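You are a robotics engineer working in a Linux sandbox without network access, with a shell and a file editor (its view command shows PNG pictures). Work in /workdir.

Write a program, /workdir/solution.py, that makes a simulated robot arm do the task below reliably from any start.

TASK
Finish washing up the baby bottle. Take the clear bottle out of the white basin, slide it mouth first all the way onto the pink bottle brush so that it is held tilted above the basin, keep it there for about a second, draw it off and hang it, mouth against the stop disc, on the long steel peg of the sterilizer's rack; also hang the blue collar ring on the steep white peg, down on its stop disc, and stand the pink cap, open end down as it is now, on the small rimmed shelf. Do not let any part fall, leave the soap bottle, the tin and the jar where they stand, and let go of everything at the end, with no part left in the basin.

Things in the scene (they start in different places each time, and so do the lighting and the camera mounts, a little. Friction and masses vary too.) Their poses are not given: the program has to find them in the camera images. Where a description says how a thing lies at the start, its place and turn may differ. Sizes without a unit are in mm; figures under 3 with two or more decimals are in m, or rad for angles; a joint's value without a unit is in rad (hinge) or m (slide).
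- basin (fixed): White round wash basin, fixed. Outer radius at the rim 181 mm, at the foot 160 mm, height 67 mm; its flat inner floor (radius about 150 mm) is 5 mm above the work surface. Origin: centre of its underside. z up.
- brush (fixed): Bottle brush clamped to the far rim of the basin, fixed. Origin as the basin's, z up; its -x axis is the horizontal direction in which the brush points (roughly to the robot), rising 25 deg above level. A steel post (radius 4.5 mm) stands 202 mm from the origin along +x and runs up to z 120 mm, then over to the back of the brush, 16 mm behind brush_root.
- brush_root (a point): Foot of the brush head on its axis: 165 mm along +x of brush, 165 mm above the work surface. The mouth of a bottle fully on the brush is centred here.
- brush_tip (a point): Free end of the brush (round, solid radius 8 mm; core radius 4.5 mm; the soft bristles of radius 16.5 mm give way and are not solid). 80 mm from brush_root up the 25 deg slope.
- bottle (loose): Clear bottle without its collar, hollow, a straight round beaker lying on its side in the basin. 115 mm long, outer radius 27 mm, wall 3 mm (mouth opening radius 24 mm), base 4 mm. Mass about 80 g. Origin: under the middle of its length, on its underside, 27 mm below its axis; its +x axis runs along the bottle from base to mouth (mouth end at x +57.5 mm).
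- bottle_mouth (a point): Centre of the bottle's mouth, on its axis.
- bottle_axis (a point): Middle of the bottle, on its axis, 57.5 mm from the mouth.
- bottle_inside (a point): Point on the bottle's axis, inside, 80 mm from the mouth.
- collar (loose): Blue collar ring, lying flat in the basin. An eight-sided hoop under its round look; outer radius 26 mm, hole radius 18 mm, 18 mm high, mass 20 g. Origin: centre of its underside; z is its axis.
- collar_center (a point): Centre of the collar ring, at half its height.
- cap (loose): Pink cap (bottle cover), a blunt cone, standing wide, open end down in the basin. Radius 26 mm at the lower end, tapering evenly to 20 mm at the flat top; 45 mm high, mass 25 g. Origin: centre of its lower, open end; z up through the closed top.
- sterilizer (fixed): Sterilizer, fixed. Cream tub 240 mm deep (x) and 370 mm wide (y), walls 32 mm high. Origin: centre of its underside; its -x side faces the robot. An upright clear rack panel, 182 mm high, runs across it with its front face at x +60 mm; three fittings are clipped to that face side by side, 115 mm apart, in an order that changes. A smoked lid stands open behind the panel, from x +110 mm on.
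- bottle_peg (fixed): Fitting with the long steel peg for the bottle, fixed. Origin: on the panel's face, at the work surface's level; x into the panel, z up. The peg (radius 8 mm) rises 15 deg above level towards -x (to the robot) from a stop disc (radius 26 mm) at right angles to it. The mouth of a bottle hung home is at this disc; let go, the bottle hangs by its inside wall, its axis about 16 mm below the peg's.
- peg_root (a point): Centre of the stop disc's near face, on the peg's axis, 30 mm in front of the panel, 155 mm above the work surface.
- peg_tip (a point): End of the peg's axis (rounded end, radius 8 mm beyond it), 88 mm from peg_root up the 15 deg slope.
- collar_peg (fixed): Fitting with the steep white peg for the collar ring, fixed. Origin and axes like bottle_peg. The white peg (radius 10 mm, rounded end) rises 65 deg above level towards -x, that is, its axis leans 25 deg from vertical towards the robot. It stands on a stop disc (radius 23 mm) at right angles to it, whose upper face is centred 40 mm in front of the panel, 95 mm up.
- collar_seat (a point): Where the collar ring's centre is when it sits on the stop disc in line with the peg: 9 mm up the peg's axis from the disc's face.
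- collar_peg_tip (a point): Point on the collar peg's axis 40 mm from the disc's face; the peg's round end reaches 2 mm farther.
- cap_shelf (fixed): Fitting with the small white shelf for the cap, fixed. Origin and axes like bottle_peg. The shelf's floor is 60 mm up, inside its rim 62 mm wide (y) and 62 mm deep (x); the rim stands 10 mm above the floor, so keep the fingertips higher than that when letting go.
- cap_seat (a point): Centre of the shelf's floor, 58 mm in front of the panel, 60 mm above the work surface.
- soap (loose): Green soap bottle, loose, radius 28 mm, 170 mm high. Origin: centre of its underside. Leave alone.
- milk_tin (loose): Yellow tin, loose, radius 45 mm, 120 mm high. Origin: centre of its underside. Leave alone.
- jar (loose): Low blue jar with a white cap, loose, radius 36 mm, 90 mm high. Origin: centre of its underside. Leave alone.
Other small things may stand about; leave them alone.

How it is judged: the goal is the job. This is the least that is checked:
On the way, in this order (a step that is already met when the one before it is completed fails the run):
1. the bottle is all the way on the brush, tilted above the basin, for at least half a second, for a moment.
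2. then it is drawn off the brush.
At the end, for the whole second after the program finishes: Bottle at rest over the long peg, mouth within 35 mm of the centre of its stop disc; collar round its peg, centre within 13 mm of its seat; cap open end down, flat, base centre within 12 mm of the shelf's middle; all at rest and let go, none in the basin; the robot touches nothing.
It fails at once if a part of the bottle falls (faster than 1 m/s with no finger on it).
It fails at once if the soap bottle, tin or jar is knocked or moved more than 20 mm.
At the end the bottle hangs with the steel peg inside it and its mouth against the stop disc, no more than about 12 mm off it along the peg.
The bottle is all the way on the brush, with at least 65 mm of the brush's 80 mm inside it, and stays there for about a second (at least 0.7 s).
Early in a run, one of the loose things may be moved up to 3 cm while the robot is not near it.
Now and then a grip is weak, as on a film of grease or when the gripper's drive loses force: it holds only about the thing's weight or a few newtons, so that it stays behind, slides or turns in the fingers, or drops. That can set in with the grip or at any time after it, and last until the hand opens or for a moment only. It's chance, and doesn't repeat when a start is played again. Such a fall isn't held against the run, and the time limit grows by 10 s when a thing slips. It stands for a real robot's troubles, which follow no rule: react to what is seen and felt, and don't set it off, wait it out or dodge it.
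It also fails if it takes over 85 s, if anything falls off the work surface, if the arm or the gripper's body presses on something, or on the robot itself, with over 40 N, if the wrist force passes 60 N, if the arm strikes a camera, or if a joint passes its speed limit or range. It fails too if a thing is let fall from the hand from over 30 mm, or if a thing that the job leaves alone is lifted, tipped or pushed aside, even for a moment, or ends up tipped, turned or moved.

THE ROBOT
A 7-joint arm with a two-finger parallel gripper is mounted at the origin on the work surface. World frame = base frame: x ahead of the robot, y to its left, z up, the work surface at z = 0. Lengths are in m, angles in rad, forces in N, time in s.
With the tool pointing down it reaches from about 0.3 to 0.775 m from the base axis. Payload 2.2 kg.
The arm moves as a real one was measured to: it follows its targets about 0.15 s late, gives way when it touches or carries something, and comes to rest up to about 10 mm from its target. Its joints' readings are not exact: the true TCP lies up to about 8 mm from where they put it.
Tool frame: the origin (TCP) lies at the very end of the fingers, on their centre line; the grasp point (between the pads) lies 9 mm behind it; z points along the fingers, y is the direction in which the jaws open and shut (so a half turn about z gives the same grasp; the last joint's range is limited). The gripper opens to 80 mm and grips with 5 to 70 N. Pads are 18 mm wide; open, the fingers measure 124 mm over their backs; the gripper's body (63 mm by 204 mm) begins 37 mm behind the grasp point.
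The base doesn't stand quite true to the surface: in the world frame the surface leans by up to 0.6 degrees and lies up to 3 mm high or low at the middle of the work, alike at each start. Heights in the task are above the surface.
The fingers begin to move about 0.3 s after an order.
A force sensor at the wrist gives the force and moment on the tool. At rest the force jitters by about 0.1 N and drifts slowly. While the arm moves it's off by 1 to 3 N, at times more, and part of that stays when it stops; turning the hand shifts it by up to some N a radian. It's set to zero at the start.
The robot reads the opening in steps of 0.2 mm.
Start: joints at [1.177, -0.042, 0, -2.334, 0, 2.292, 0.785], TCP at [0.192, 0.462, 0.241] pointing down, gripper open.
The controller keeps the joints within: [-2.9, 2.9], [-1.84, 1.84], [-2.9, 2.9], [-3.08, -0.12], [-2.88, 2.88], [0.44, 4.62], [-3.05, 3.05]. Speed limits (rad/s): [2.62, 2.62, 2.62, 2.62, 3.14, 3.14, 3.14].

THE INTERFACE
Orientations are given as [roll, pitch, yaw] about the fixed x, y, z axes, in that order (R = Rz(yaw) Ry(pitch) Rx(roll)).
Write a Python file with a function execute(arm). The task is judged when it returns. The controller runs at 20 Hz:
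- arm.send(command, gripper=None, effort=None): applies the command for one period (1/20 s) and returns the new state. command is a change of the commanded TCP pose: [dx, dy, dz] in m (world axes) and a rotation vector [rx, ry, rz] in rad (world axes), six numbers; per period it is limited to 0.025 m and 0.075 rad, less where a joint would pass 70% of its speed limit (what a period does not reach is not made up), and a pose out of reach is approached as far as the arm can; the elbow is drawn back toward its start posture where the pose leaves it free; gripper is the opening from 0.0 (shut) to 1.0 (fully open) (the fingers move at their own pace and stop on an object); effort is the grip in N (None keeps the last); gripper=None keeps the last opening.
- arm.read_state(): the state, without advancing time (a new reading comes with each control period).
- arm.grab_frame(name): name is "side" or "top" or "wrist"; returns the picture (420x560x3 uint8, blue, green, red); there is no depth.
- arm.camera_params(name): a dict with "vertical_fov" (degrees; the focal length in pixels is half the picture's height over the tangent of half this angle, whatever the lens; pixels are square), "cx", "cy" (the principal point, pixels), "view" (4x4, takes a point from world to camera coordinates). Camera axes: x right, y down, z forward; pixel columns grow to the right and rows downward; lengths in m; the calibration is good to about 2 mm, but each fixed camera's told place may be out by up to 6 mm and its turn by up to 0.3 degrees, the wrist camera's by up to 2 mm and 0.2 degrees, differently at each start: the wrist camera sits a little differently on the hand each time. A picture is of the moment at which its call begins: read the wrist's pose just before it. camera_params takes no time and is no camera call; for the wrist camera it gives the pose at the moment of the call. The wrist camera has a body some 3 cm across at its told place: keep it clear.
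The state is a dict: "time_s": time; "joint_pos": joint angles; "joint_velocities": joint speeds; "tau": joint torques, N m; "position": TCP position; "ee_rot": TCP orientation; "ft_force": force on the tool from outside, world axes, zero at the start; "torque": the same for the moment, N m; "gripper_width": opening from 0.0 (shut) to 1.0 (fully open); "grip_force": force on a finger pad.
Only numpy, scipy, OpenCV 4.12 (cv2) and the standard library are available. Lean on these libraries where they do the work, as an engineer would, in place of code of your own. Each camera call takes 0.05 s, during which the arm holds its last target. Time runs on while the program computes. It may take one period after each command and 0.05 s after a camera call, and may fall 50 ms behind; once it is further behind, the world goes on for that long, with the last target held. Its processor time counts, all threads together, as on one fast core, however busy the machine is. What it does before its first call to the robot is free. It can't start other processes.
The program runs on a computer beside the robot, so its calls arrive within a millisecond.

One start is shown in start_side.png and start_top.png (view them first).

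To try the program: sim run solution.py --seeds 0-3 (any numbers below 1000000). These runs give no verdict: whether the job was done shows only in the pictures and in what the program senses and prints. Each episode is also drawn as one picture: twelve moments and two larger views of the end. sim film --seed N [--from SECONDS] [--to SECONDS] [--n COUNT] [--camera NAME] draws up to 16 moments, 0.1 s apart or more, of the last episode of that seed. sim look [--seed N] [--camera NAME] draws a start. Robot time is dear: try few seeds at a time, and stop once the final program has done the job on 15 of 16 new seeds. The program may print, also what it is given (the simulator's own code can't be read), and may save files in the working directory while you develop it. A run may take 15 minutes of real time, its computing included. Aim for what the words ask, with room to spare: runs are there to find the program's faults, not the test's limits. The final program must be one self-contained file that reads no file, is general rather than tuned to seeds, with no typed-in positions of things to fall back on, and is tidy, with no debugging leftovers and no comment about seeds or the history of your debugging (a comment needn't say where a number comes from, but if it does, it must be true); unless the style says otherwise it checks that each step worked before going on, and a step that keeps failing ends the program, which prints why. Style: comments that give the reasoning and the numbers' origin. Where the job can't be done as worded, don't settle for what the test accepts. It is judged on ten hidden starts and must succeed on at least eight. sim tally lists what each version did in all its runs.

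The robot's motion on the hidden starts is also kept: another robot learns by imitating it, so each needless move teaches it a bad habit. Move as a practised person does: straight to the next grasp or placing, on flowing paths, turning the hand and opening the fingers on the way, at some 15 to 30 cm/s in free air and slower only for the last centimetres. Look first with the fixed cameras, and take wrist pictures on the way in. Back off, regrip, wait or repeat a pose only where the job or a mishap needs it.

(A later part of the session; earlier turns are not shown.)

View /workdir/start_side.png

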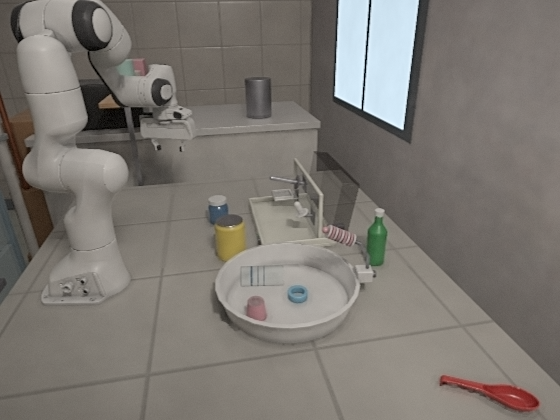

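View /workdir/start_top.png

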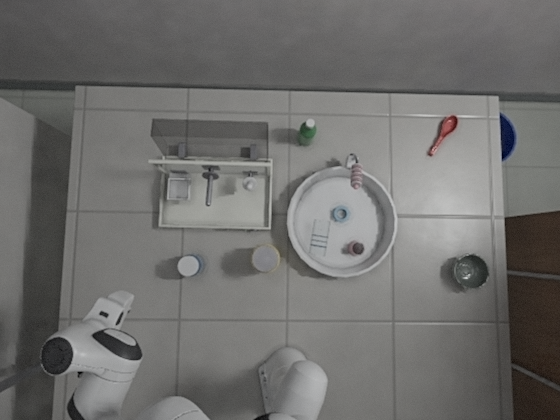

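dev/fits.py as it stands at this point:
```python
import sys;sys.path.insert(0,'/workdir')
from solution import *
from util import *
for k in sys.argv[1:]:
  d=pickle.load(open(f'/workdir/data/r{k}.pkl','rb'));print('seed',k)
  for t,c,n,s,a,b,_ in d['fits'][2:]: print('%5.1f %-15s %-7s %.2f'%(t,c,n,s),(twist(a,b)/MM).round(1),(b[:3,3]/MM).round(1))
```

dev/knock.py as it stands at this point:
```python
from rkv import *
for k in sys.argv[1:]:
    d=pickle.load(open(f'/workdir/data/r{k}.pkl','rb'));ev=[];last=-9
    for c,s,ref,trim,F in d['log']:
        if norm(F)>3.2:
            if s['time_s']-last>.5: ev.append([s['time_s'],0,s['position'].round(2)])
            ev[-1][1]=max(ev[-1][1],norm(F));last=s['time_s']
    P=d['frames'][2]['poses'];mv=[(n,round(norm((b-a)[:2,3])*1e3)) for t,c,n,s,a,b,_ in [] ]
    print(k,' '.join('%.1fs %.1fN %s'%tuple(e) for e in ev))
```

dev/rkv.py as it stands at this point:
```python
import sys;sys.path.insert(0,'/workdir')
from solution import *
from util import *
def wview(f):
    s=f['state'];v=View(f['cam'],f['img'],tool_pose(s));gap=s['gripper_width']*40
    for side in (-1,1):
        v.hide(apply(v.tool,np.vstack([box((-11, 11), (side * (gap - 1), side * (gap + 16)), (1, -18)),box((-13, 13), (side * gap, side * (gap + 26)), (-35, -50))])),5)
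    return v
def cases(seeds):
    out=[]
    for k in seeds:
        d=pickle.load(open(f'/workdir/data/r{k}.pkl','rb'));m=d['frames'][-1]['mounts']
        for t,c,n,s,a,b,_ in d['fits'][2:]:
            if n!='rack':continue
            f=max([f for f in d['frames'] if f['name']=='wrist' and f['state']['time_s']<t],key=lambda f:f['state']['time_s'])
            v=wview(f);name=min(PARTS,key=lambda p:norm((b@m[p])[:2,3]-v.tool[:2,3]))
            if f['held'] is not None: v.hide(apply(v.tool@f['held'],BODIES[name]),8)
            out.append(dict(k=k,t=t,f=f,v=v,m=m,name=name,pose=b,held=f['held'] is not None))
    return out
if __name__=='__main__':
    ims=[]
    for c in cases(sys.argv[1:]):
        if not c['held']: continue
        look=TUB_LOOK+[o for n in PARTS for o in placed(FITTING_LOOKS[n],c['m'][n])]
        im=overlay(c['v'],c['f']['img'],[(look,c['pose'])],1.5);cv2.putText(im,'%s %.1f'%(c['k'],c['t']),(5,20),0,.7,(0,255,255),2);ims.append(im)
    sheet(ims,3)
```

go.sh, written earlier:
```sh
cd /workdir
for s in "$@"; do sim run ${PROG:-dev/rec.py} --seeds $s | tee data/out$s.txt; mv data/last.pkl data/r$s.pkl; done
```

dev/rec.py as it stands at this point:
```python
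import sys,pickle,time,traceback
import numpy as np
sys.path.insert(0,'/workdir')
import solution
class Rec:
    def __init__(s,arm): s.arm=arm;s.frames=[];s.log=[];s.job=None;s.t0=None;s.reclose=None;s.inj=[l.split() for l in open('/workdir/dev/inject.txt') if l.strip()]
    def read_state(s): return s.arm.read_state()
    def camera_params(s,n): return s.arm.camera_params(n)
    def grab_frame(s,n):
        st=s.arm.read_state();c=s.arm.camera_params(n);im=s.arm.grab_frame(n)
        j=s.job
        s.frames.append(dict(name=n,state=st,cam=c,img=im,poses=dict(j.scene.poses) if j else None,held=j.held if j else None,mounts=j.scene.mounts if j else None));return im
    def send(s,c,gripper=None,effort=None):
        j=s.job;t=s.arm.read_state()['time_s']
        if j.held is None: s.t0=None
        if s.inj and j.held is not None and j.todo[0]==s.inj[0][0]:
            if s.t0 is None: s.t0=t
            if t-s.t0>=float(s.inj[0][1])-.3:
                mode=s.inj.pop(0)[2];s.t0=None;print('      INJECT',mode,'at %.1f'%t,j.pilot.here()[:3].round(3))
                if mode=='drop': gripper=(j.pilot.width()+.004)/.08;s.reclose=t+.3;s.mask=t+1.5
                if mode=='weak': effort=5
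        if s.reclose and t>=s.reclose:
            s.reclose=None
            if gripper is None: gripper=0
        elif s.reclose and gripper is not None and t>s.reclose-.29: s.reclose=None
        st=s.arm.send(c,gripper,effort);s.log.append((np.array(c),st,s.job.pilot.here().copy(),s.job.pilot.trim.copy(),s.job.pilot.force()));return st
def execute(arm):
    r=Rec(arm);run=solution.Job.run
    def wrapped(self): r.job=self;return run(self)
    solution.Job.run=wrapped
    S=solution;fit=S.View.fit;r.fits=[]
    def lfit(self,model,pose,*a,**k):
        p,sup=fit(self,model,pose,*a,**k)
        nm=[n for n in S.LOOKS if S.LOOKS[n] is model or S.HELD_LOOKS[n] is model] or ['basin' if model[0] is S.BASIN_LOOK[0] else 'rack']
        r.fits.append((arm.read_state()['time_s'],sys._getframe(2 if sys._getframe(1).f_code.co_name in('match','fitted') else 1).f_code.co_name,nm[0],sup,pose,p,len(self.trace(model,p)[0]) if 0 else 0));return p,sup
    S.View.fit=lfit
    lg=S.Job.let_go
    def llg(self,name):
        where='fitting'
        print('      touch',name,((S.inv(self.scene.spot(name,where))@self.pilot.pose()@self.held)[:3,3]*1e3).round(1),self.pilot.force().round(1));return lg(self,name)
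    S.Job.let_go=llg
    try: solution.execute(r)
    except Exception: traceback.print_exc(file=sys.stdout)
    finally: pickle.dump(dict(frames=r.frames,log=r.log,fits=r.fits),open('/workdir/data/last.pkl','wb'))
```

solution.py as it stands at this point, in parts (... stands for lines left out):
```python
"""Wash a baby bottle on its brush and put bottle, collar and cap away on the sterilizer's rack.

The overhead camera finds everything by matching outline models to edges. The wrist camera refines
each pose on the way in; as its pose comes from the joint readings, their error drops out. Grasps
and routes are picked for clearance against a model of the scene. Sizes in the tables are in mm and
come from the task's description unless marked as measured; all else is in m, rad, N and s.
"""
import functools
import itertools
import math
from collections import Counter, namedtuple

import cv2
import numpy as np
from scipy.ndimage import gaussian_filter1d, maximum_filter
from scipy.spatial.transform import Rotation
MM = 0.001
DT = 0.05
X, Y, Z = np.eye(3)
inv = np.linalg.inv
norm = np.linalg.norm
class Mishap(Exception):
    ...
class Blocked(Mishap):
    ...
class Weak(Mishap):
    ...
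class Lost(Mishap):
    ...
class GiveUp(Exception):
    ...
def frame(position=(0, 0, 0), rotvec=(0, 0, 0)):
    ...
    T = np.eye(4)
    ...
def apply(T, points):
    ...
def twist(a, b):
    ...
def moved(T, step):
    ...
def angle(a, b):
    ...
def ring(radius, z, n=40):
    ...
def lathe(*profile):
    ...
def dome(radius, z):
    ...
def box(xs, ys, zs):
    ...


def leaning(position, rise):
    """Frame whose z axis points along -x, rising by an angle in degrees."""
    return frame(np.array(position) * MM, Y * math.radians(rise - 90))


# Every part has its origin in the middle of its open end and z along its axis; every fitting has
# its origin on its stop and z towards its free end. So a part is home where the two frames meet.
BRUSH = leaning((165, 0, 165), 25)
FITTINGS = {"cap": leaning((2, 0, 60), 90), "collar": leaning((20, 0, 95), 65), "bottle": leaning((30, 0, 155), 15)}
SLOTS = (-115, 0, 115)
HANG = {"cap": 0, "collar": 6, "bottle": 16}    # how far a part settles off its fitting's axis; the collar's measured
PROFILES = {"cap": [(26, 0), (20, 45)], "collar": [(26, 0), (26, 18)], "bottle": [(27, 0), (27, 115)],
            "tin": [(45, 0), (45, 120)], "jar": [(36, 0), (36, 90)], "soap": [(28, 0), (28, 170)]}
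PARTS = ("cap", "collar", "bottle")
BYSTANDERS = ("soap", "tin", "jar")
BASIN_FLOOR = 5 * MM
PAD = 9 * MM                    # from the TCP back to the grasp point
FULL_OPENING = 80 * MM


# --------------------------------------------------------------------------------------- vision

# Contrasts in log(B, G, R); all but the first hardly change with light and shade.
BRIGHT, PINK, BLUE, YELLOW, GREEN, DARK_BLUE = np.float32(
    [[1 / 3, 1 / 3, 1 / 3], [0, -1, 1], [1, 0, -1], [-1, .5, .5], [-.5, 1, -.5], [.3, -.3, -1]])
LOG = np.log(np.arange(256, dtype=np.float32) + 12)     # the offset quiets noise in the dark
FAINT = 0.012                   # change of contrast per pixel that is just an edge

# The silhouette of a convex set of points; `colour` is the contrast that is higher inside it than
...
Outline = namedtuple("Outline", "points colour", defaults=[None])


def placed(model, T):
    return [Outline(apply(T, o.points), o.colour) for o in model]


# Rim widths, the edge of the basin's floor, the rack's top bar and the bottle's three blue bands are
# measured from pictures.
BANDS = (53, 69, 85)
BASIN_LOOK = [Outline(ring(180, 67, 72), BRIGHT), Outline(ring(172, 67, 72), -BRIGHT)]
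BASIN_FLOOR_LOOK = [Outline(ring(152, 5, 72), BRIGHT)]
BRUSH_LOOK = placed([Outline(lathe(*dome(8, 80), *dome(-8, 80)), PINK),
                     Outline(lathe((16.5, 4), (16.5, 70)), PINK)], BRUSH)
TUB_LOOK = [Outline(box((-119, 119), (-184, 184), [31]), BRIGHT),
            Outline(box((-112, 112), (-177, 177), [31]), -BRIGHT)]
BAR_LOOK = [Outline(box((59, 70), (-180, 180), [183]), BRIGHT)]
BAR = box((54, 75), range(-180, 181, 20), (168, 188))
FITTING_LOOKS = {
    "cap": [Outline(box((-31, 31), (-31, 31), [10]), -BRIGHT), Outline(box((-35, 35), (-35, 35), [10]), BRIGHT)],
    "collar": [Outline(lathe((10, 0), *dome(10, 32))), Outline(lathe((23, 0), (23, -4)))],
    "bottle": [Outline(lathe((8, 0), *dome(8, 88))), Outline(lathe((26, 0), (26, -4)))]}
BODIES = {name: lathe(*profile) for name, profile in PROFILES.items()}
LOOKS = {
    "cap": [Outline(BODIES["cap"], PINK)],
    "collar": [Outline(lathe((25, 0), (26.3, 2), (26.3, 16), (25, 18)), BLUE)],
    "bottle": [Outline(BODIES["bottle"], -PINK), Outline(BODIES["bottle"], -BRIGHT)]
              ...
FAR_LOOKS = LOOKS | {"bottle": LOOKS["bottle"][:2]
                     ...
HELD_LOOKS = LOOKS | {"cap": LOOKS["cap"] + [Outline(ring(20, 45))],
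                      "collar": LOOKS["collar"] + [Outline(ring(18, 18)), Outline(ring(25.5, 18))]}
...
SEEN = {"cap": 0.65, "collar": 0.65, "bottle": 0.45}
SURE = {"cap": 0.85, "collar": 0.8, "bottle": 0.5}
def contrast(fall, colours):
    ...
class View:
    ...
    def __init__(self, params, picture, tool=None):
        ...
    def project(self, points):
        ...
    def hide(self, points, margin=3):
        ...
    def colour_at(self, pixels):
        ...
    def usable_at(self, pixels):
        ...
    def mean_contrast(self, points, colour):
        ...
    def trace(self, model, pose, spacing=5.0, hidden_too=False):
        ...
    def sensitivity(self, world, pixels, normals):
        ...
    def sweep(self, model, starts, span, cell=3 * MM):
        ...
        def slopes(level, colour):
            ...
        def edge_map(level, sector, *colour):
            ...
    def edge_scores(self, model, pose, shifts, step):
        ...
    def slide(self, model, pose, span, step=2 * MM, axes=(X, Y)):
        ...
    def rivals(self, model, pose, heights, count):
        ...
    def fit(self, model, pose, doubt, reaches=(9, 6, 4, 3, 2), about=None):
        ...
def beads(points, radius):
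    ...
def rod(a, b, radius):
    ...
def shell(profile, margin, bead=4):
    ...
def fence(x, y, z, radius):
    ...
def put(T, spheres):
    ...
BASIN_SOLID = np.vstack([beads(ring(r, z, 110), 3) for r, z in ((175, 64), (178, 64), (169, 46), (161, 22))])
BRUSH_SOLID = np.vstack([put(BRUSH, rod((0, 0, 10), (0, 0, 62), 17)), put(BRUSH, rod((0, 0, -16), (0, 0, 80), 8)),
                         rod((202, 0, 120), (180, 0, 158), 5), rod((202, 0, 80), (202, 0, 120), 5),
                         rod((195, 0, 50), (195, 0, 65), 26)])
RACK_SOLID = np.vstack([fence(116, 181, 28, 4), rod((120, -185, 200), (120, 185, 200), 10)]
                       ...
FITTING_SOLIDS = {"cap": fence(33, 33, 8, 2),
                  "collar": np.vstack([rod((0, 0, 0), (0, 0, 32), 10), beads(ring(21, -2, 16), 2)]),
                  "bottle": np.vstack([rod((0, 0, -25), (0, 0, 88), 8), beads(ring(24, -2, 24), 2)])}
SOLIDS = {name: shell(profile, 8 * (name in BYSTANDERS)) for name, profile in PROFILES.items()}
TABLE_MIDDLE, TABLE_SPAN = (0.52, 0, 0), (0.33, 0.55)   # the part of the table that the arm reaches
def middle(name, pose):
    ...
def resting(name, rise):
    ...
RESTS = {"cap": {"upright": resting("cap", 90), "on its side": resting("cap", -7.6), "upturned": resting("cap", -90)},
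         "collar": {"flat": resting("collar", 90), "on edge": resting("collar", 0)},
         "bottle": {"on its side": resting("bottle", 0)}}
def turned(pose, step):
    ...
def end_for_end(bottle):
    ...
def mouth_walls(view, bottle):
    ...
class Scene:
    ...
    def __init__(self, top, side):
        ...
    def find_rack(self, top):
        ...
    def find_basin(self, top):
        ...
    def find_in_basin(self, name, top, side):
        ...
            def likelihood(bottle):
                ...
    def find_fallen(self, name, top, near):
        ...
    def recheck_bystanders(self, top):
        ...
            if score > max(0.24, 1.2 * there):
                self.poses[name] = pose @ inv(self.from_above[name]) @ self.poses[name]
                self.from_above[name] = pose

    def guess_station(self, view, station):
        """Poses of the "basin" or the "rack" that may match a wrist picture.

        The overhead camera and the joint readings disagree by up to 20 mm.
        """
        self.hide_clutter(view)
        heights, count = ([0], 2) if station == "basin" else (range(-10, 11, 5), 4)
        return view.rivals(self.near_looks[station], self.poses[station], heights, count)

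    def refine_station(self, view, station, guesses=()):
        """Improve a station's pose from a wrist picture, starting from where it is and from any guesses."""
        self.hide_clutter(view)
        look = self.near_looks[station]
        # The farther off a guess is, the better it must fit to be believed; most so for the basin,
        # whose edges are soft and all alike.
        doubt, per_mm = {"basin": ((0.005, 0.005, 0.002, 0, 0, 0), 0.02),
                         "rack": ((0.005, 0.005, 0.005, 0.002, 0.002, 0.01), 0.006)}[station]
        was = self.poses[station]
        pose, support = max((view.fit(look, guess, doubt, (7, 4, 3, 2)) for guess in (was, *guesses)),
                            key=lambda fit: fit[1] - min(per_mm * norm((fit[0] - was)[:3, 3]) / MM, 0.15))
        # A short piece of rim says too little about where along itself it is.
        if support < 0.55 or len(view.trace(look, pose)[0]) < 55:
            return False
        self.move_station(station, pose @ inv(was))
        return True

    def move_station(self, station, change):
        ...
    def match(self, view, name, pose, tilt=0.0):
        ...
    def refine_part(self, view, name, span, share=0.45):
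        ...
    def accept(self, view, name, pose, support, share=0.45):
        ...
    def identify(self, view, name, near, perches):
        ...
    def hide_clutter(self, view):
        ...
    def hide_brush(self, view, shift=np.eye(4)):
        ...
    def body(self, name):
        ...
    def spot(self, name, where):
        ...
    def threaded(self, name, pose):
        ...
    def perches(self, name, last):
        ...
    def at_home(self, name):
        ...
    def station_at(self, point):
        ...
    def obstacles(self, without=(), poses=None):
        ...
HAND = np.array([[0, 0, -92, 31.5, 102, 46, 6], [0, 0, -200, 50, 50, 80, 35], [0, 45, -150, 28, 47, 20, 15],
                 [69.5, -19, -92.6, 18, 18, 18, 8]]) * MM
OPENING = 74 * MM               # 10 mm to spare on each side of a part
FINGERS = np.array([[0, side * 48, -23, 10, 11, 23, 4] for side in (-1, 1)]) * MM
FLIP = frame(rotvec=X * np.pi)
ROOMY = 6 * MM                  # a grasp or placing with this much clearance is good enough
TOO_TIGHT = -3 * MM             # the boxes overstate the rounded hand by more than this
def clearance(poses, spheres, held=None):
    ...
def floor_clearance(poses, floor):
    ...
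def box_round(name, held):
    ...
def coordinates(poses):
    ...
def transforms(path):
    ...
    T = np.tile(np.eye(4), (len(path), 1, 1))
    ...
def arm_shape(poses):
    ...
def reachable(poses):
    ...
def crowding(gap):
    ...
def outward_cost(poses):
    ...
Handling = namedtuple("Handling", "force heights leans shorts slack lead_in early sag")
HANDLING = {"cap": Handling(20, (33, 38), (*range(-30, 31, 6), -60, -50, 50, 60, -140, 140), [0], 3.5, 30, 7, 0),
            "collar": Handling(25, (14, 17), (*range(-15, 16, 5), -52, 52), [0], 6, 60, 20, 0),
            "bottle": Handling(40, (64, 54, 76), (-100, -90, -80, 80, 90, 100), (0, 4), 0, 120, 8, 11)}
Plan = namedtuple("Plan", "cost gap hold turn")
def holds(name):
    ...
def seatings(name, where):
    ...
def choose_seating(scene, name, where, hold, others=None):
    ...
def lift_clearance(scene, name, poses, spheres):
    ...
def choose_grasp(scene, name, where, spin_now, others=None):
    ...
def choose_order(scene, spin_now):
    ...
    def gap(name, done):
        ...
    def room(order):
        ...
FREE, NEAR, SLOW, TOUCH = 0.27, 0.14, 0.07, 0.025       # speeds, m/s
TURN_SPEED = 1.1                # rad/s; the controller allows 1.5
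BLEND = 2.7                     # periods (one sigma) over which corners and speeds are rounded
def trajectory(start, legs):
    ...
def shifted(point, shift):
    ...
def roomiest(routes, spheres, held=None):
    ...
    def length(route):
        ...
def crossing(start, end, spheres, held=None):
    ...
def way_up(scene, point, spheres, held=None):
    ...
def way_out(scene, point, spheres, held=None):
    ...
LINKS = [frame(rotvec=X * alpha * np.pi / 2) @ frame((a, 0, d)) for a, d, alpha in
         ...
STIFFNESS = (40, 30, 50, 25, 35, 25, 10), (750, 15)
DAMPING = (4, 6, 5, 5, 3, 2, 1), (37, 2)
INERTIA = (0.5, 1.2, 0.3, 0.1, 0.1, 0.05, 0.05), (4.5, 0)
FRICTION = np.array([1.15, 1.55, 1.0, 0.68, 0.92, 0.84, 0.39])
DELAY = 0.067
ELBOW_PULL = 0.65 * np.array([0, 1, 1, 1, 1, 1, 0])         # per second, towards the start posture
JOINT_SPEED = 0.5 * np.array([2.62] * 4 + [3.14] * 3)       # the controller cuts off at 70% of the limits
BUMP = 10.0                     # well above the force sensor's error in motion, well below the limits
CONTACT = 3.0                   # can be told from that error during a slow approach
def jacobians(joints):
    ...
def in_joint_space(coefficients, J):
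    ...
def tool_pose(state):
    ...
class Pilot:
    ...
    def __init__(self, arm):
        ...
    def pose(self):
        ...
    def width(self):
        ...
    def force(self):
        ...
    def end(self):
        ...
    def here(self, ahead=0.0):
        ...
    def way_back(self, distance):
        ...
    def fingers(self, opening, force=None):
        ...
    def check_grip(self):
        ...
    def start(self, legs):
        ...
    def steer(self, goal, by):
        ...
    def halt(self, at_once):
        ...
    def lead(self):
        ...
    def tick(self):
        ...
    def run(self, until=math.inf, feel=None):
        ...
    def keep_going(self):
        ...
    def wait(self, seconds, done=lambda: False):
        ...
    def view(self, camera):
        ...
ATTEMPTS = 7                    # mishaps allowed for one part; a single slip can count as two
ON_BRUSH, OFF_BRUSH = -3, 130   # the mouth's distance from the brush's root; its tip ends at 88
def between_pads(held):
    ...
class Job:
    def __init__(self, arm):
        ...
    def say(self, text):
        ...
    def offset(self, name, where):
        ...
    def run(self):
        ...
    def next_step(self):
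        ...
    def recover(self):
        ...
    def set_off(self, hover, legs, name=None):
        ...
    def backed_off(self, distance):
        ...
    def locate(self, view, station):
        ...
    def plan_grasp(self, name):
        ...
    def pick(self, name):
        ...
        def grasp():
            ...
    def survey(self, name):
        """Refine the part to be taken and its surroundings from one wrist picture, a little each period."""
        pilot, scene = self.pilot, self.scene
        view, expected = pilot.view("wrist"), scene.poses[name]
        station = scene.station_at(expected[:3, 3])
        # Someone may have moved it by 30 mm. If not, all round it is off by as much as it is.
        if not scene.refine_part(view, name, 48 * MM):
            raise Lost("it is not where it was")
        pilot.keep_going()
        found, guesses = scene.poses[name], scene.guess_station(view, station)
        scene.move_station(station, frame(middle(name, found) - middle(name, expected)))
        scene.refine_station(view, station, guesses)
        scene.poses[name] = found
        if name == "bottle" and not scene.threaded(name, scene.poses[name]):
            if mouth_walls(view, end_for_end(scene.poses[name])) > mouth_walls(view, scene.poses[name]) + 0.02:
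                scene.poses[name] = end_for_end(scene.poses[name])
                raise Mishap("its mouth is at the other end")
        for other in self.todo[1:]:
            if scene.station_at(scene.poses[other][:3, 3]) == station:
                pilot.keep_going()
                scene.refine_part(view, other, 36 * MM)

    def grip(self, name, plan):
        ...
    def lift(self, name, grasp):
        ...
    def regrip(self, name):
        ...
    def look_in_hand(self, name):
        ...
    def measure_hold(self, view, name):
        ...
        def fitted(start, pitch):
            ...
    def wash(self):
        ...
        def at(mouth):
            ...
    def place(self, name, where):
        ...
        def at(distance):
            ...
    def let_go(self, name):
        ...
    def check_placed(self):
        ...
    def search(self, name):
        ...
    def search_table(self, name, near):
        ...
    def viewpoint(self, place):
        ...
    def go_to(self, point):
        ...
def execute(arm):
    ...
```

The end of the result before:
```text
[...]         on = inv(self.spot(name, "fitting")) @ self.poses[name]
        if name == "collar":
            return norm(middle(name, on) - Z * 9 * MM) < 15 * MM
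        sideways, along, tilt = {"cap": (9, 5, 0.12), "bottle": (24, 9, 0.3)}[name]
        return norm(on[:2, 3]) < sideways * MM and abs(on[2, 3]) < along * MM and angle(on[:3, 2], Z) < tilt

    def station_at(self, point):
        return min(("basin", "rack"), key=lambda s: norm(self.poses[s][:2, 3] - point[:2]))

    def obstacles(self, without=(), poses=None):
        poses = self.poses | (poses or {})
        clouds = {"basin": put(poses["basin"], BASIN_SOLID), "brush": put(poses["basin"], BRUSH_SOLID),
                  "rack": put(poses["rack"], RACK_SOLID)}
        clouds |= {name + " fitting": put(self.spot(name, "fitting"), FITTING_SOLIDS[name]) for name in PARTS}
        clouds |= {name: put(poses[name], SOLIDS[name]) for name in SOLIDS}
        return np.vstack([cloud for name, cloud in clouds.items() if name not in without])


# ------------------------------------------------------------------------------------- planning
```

```bash
cd /workdir && python3 - <<'E'
s=open('solution.py').read()
def rep(a,b,n=1):
    global s
    assert s.count(a)==n,(s.count(a),a)
    s=s.replace(a,b)
rep('''each pose on the way in; as its pose comes from the joint readings, their error drops out. Grasps
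and routes are picked for clearance against a model of the scene. Sizes in the tables are in mm and
come from the task's description unless marked as measured; all else is in m, rad, N and s.
''','''each pose on the way in; as its pose comes from the joint readings, most of their error drops out.
Grasps and routes are picked for clearance against a model of the scene, and parts are set down by
touch. The cap and the collar normally go first, as a hung bottle would be in the hand's way.

Sizes in the tables are in mm; all else is in m, rad, N and s.
''')
rep("all but the first hardly change with light and shade.","the four plain colours hardly change with light and shade.")
rep('''# Rim widths, the edge of the basin's floor, the rack's top bar and the bottle's three blue bands are
# measured from pictures.''','''# The sizes are the task's, filled in from pictures where it gives none (rim widths, the rack's top
# bar, lids and shoulders, the bottle's three blue bands) and moved to where the edges show.''')
rep('''# Every part has its origin in the middle''','''# Sizes from the task's description.
# Every part has its origin in the middle''')
rep('''BAR = box((54, 75), range(-180, 181, 20), (168, 188))''','''BAR = box((54, 75), range(-180, 181, 20), (168, 188))       # all that the bar covers, seen from close by''')
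open('solution.py','w').write(s)
E
cat > dev/moved.py <<'E'
import sys;sys.path.insert(0,'/workdir');sys.path.insert(0,'/workdir/dev')
import solution as S,rec
def execute(arm):
    init=S.Scene.__init__
    def shifted(self,*a):
        init(self,*a)
        for n,d in(('cap',(.021,.021,0)),('bottle',(-.021,.021,0))): self.poses[n]=S.frame(d)@self.poses[n]
    S.Scene.__init__=shifted
    rec.execute(arm)
E
PROG=dev/moved.py bash dev/go.sh 15; cd dev; python3 fits.py 15 | grep "refine_part\|basin"; python3 knock.py 15
```

```text
seed 15: ran (36.79 s, 0.69 s of it while the program computed)
  peaks (forces smoothed over 0.04 s; joint_speed as a share of its limit): {'wrist_N': 6.48, 'joint_speed': 0.53}
  printed:
          touch cap [-0.3 -0.7 -2.6] [-0.7 -0.5  3.4]
     11.1 s  cap: in place
          touch collar [ 0.2 -0.8 -6.1] [-3.6 -2.4  7.5]
     22.2 s  collar: in place
     29.9 s  bottle: washed
          touch bottle [-11.6  -0.4  -0.3] [-3.1 -0.5  0.3]
     35.4 s  bottle: in place
     35.4 s  all done
seed 15 drawn, picture: /workdir/pics/film_53_15.png
1 run
  3.4 refine_part     cap     0.98 [ 0.7 -0.5 -0.9 -0.  -0.   0. ] [432.8 -56.1   4. ]
  3.4 <genexpr>       basin   0.13 [-0.9  1.3 -0.   0.   0.  -0. ] [ 482.8 -147.8   -1. ]
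  3.4 <genexpr>       basin   0.45 [-0.4  1.4  0.9  0.   0.  -0. ] [ 502.7 -124.2    0.9]
  3.4 <genexpr>       basin   0.35 [-0.2  0.3 -0.4 -0.  -0.   0. ] [486.9 -97.3  -0.5]
  3.5 refine_part     collar  0.00 [0. 0. 0. 0. 0. 0.] [ 408.8 -215.1    4. ]
  3.5 refine_part     bottle  0.12 [-2.9  2.3 -0.2 -0.   0.  20. ] [546.9 -74.7  30.8]
  3.9 refine_part     cap     0.72 [ 1.2  0.7 -1.1 -0.   0.  -0. ] [431.  -55.5   2.9]
 13.6 refine_part     collar  0.98 [ 0.3 -0.7  1.  -0.   0.  -0. ] [ 427.  -188.8    5. ]
 13.6 <genexpr>       basin   0.71 [-1.1  0.5  0.1  0.   0.  -0. ] [ 500.9 -122.3    0.1]
 13.6 <genexpr>       basin   0.46 [-1.4  2.  -0.4  0.   0.  -0. ] [ 502.3 -127.1   -1.3]
 13.6 <genexpr>       basin   0.29 [ 0.2  0.3  0.   0.  -0.   0. ] [ 497.9 -152.9   -1. ]
 13.7 refine_part     bottle  0.46 [ 1.  -0.8  0.   0.  -0.  -9.1] [573.9 -77.9  32.1]
 14.1 refine_part     collar  0.99 [ 1.3  2.1  0.8  0.  -0.  -0. ] [ 428.3 -186.7    5.7]
 24.4 refine_part     bottle  0.60 [-1.3  3.3  4.6 -0.   0.   2.2] [571.6 -73.8  36.7]
 24.5 <genexpr>       basin   0.08 [ 0.2 -0.6 -0.1 -0.   0.   0. ] [ 523.9 -140.8    4.6]
 24.5 <genexpr>       basin   0.45 [ 0.4  0.2  0.4 -0.  -0.  -0. ] [ 503.3 -120.1    0.4]
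 24.5 <genexpr>       basin   0.53 [ 0.9  0.8  0.3  0.   0.  -0. ] [ 497.8 -123.5    0.3]
 25.1 refine_part     bottle  0.62 [ 0.   0.3 -0.7 -0.   0.   2.1] [571.6 -73.5  36. ]
 28.0 <genexpr>       basin   0.23 [ 2.4  1.6 -0.6  0.  -0.  -0. ] [ 526.  -138.5    4.1]
 28.0 <genexpr>       basin   0.65 [-0.9  1.  -0.9 -0.  -0.  -0. ] [ 506.7 -123.1    3.8]
 28.0 <genexpr>       basin   0.55 [-2.3  0.9 -1.4  0.   0.  -0. ] [ 513.3 -127.3    3.3]
15 5.4s 3.9N [ 0.43 -0.05  0.03] 9.8s 3.8N [0.58 0.3  0.09] 20.9s 8.7N [0.58 0.41 0.1 ] 33.8s 4.3N [0.57 0.18 0.16]
```

```bash
cd /workdir && python3 - <<'E'
s=open('solution.py').read()
def rep(a,b,n=1):
    global s
    assert s.count(a)==n,(s.count(a),a)
    s=s.replace(a,b)
rep('''        doubt, per_mm = {"basin": ((0.005, 0.005, 0.002, 0, 0, 0), 0.02),
                         "rack": ((0.005, 0.005, 0.005, 0.002, 0.002, 0.01), 0.006)}[station]
''','''        doubt, per_mm, enough = {"basin": ((0.005, 0.005, 0.002, 0, 0, 0), 0.02, 0.4),
                                 "rack": ((0.005, 0.005, 0.005, 0.002, 0.002, 0.01), 0.006, 0.55)}[station]
''')
rep("if support < 0.55 or len","if support < enough or len")
rep('''        # Someone may have moved it by 30 mm. If not, all round it is off by as much as it is.
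        if not scene.refine_part(view, name, 48 * MM):''','''        # Someone may have moved it by 30 mm, on top of the cameras' disagreement.
        if not scene.refine_part(view, name, 48 * MM):''')
rep('''        scene.move_station(station, frame(middle(name, found) - middle(name, expected)))
''','''        shift = middle(name, found) - middle(name, expected)
        if norm(shift) < 24 * MM:       # likely just the disagreement, which holds for all round it too
            scene.move_station(station, frame(shift))
''')
rep("disagree by up to 20 mm.","disagree by up to about 20 mm.")
open('solution.py','w').write(s)
E
sim run solution.py --seeds 200-203
```

```text
seed 200: ran (50.67 s, 0.67 s of it while the program computed)
  peaks (forces smoothed over 0.04 s; joint_speed as a share of its limit): {'wrist_N': 6.4, 'joint_speed': 0.5}
  printed:
     12.2 s  cap: in place
     24.2 s  collar: in place
     27.7 s  bottle: setting it down for a better grip
     34.2 s  bottle: found
     42.3 s  bottle: washed
     49.3 s  bottle: in place
     49.3 s  all done
seed 201: ran (36.77 s, 0.62 s of it while the program computed)
  peaks (forces smoothed over 0.04 s; joint_speed as a share of its limit): {'wrist_N': 8.86, 'joint_speed': 0.5}
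  printed:
     12.6 s  cap: in place
     22.9 s  collar: in place
     29.2 s  bottle: washed
     35.4 s  bottle: in place
     35.4 s  all done
seed 202: ran (38.53 s, 0.68 s of it while the program computed)
  peaks (forces smoothed over 0.04 s; joint_speed as a share of its limit): {'wrist_N': 5.72, 'joint_speed': 0.58}
  printed:
     12.0 s  cap: in place
     23.7 s  collar: in place
     31.5 s  bottle: washed
     37.2 s  bottle: in place
     37.2 s  all done
seed 203: ran (39.18 s, 1.23 s of it while the program computed)
  peaks (forces smoothed over 0.04 s; joint_speed as a share of its limit): {'wrist_N': 6.03, 'joint_speed': 0.41}
  printed:
     12.9 s  cap: in place
     23.0 s  collar: in place
     32.3 s  bottle: washed
     37.8 s  bottle: in place
     37.8 s  all done
seed 200 drawn, picture: /workdir/pics/film_57_200.png
seed 201 drawn, picture: /workdir/pics/film_57_201.png
seed 202 drawn, picture: /workdir/pics/film_57_202.png
seed 203 drawn, picture: /workdir/pics/film_57_203.png
4 run
```

View /workdir/pics/film_57_200.png

```bash
cd /workdir && bash dev/go.sh 200 && cd dev && cat > why.py <<'E'
from rkv import *
d=pickle.load(open('/workdir/data/r200.pkl','rb'))
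sc=Scene(View(d['frames'][0]['cam'],d['frames'][0]['img']),View(d['frames'][1]['cam'],d['frames'][1]['img']))
for f in d['frames'][2:]:
    t=f['state']['time_s']
    if not 20<t<32: continue
    sc.poses=dict(f['poses']);p=choose_grasp(sc,'bottle','fitting',0.2)
    print('%.1f'%t,f['name'],'plan',p.cost,p.gap,None if p.hold is None else (p.hold[:3,2].round(2),p.hold[:3,3]))
    if p.hold is not None:
        seats,_=seatings('bottle','fitting')
        for w in('fitting','brush'):
            P=sc.spot('bottle',w)@seats@p.hold;print('    ',w,arm_shape(P)[0],reachable(P),outward_cost(P),P[:,2,2])
    if f['held'] is not None:
        print('   held',choose_seating(sc,'bottle','fitting',inv(f['held']))[:2])
        for w in('fitting','brush'):
            P=sc.spot('bottle',w)@seats@inv(f['held']);print('    ',w,arm_shape(P)[0],reachable(P),outward_cost(P),P[:,2,2])
E
python3 why.py
```

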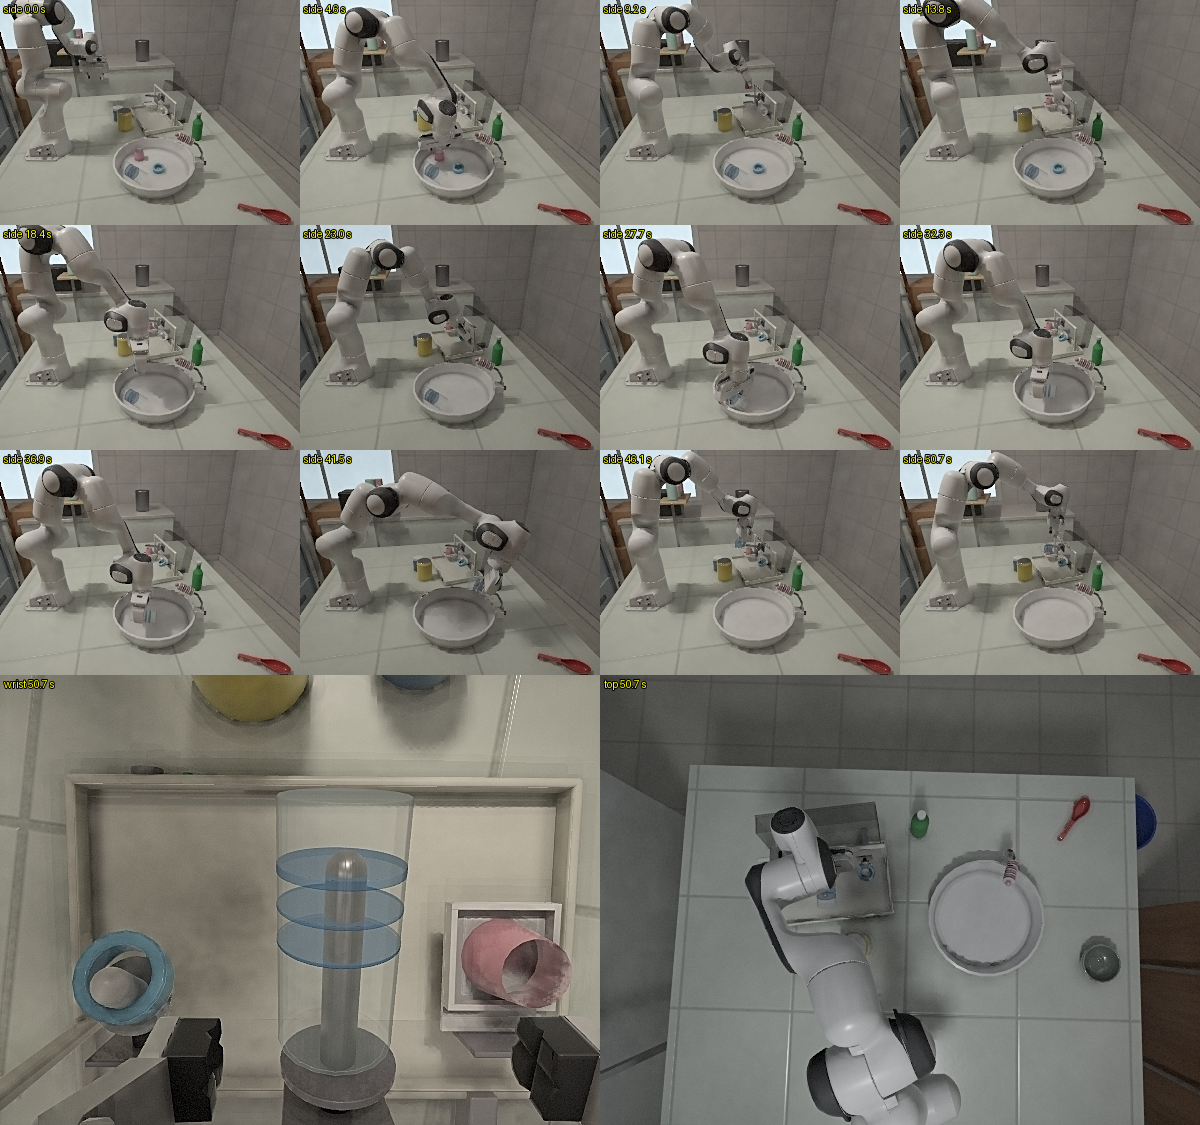

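```text
seed 200: ran (39.17 s, 1.17 s of it while the program computed)
  peaks (forces smoothed over 0.04 s; joint_speed as a share of its limit): {'wrist_N': 6.36, 'joint_speed': 0.5}
  printed:
          touch cap [ 0.6 -0.4 -0.5] [-0.3 -0.5  3. ]
     12.8 s  cap: in place
          touch collar [-0.5 -1.2  0.6] [-8.2 -0.3 11.1]
     24.8 s  collar: in place
     31.7 s  bottle: washed
          touch bottle [-12.   -1.2   5.7] [-4.2 -1.1  1.7]
     37.7 s  bottle: in place
     37.7 s  all done
seed 200 drawn, picture: /workdir/pics/film_58_200.png
1 run
22.0 wrist plan 3.0927869294103134 0.00813363492488861 (array([-1., -0., -0.]), array([-0.009, -0.   ,  0.064]))
     fitting [0.5531 0.5644] [ True  True] [0. 0.] [-0.9661  0.9661]
     brush [0.6357 0.5472] [ True  True] [0.     0.7897] [-0.9063  0.9063]
   held (inf, -inf)
     fitting [0.4302 0.4309] [ True  True] [inf inf] [-0.2501 -0.2665]
     brush [0.4682 0.4668] [ True  True] [inf inf] [-0.4149 -0.4303]
22.4 wrist plan 3.092154186653956 0.00813363492488861 (array([-1., -0., -0.]), array([-0.009, -0.   ,  0.064]))
     fitting [0.5467 0.5581] [ True  True] [0. 0.] [-0.9661  0.9661]
     brush [0.6357 0.5472] [ True  True] [0.     0.7897] [-0.9063  0.9063]
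   held (inf, -inf)
     fitting [0.4245 0.4251] [ True  True] [inf inf] [-0.2492 -0.2675]
     brush [0.4686 0.4673] [ True  True] [inf inf] [-0.414  -0.4312]
24.7 wrist plan 3.0903171276741066 0.00813363492488861 (array([-1., -0., -0.]), array([-0.009, -0.   ,  0.064]))
     fitting [0.5479 0.5602] [ True  True] [0. 0.] [-0.9661  0.9661]
     brush [0.6357 0.5472] [ True  True] [0.     0.7897] [-0.9063  0.9063]
26.4 wrist plan 3.0918498710348765 0.00813363492488861 (array([-1., -0., -0.]), array([-0.009, -0.   ,  0.064]))
     fitting [0.5542 0.5681] [ True  True] [0. 0.] [-0.9661  0.9661]
     brush [0.6357 0.5472] [ True  True] [0.     0.7897] [-0.9063  0.9063]
26.9 wrist plan 3.2276285788130634 0.00771897891536355 (array([-1., -0., -0.]), array([-0.009, -0.   ,  0.064]))
     fitting [0.5542 0.5681] [ True  True] [0. 0.] [-0.9661  0.9661]
     brush [0.6377 0.5494] [ True  True] [0.     0.7858] [-0.9063  0.9063]
28.0 top plan 3.0207190050608306 0.008339324966073036 (array([-1., -0., -0.]), array([-0.009, -0.   ,  0.064]))
     fitting [0.5542 0.5681] [ True  True] [0. 0.] [-0.9661  0.9661]
     brush [0.6377 0.5494] [ True  True] [0.     0.7858] [-0.9063  0.9063]
29.0 wrist plan 3.0207190050608306 0.008339324966073036 (array([-1., -0., -0.]), array([-0.009, -0.   ,  0.064]))
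     fitting [0.5542 0.5681] [ True  True] [0. 0.] [-0.9661  0.9661]
     brush [0.6377 0.5494] [ True  True] [0.     0.7858] [-0.9063  0.9063]
   held (np.float64(3.726653172078671e-05), np.float64(0.05))
     fitting [0.5679 0.554 ] [ True  True] [0. 0.] [ 0.966  -0.9661]
     brush [0.5491 0.6375] [ True  True] [0.7875 0.    ] [ 0.9062 -0.9064]
29.5 wrist plan 3.0207190050608306 0.008339324966073036 (array([-1., -0., -0.]), array([-0.009, -0.   ,  0.064]))
     fitting [0.5542 0.5681] [ True  True] [0. 0.] [-0.9661  0.9661]
     brush [0.6377 0.5494] [ True  True] [0.     0.7858] [-0.9063  0.9063]
   held (np.float64(3.726653172078671e-05), np.float64(0.05))
     fitting [0.5657 0.5526] [ True  True] [0. 0.] [ 0.9634 -0.9686]
     brush [0.5477 0.6354] [ True  True] [0.875 0.   ] [ 0.902  -0.9105]
31.7 wrist plan 3.0207230577398105 0.008339311927556992 (array([-1., -0., -0.]), array([-0.009, -0.   ,  0.064]))
     fitting [0.5542 0.5681] [ True  True] [0. 0.] [-0.9661  0.9661]
     brush [0.6385 0.5494] [ True  True] [0.     0.7862] [-0.9063  0.9063]
   held (np.float64(3.726653172078671e-05), np.float64(0.05))
     fitting [0.5655 0.5524] [ True  True] [0. 0.] [ 0.9633 -0.9688]
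     brush [0.5475 0.636 ] [ True  True] [0.881 0.   ] [ 0.9017 -0.9108]
```

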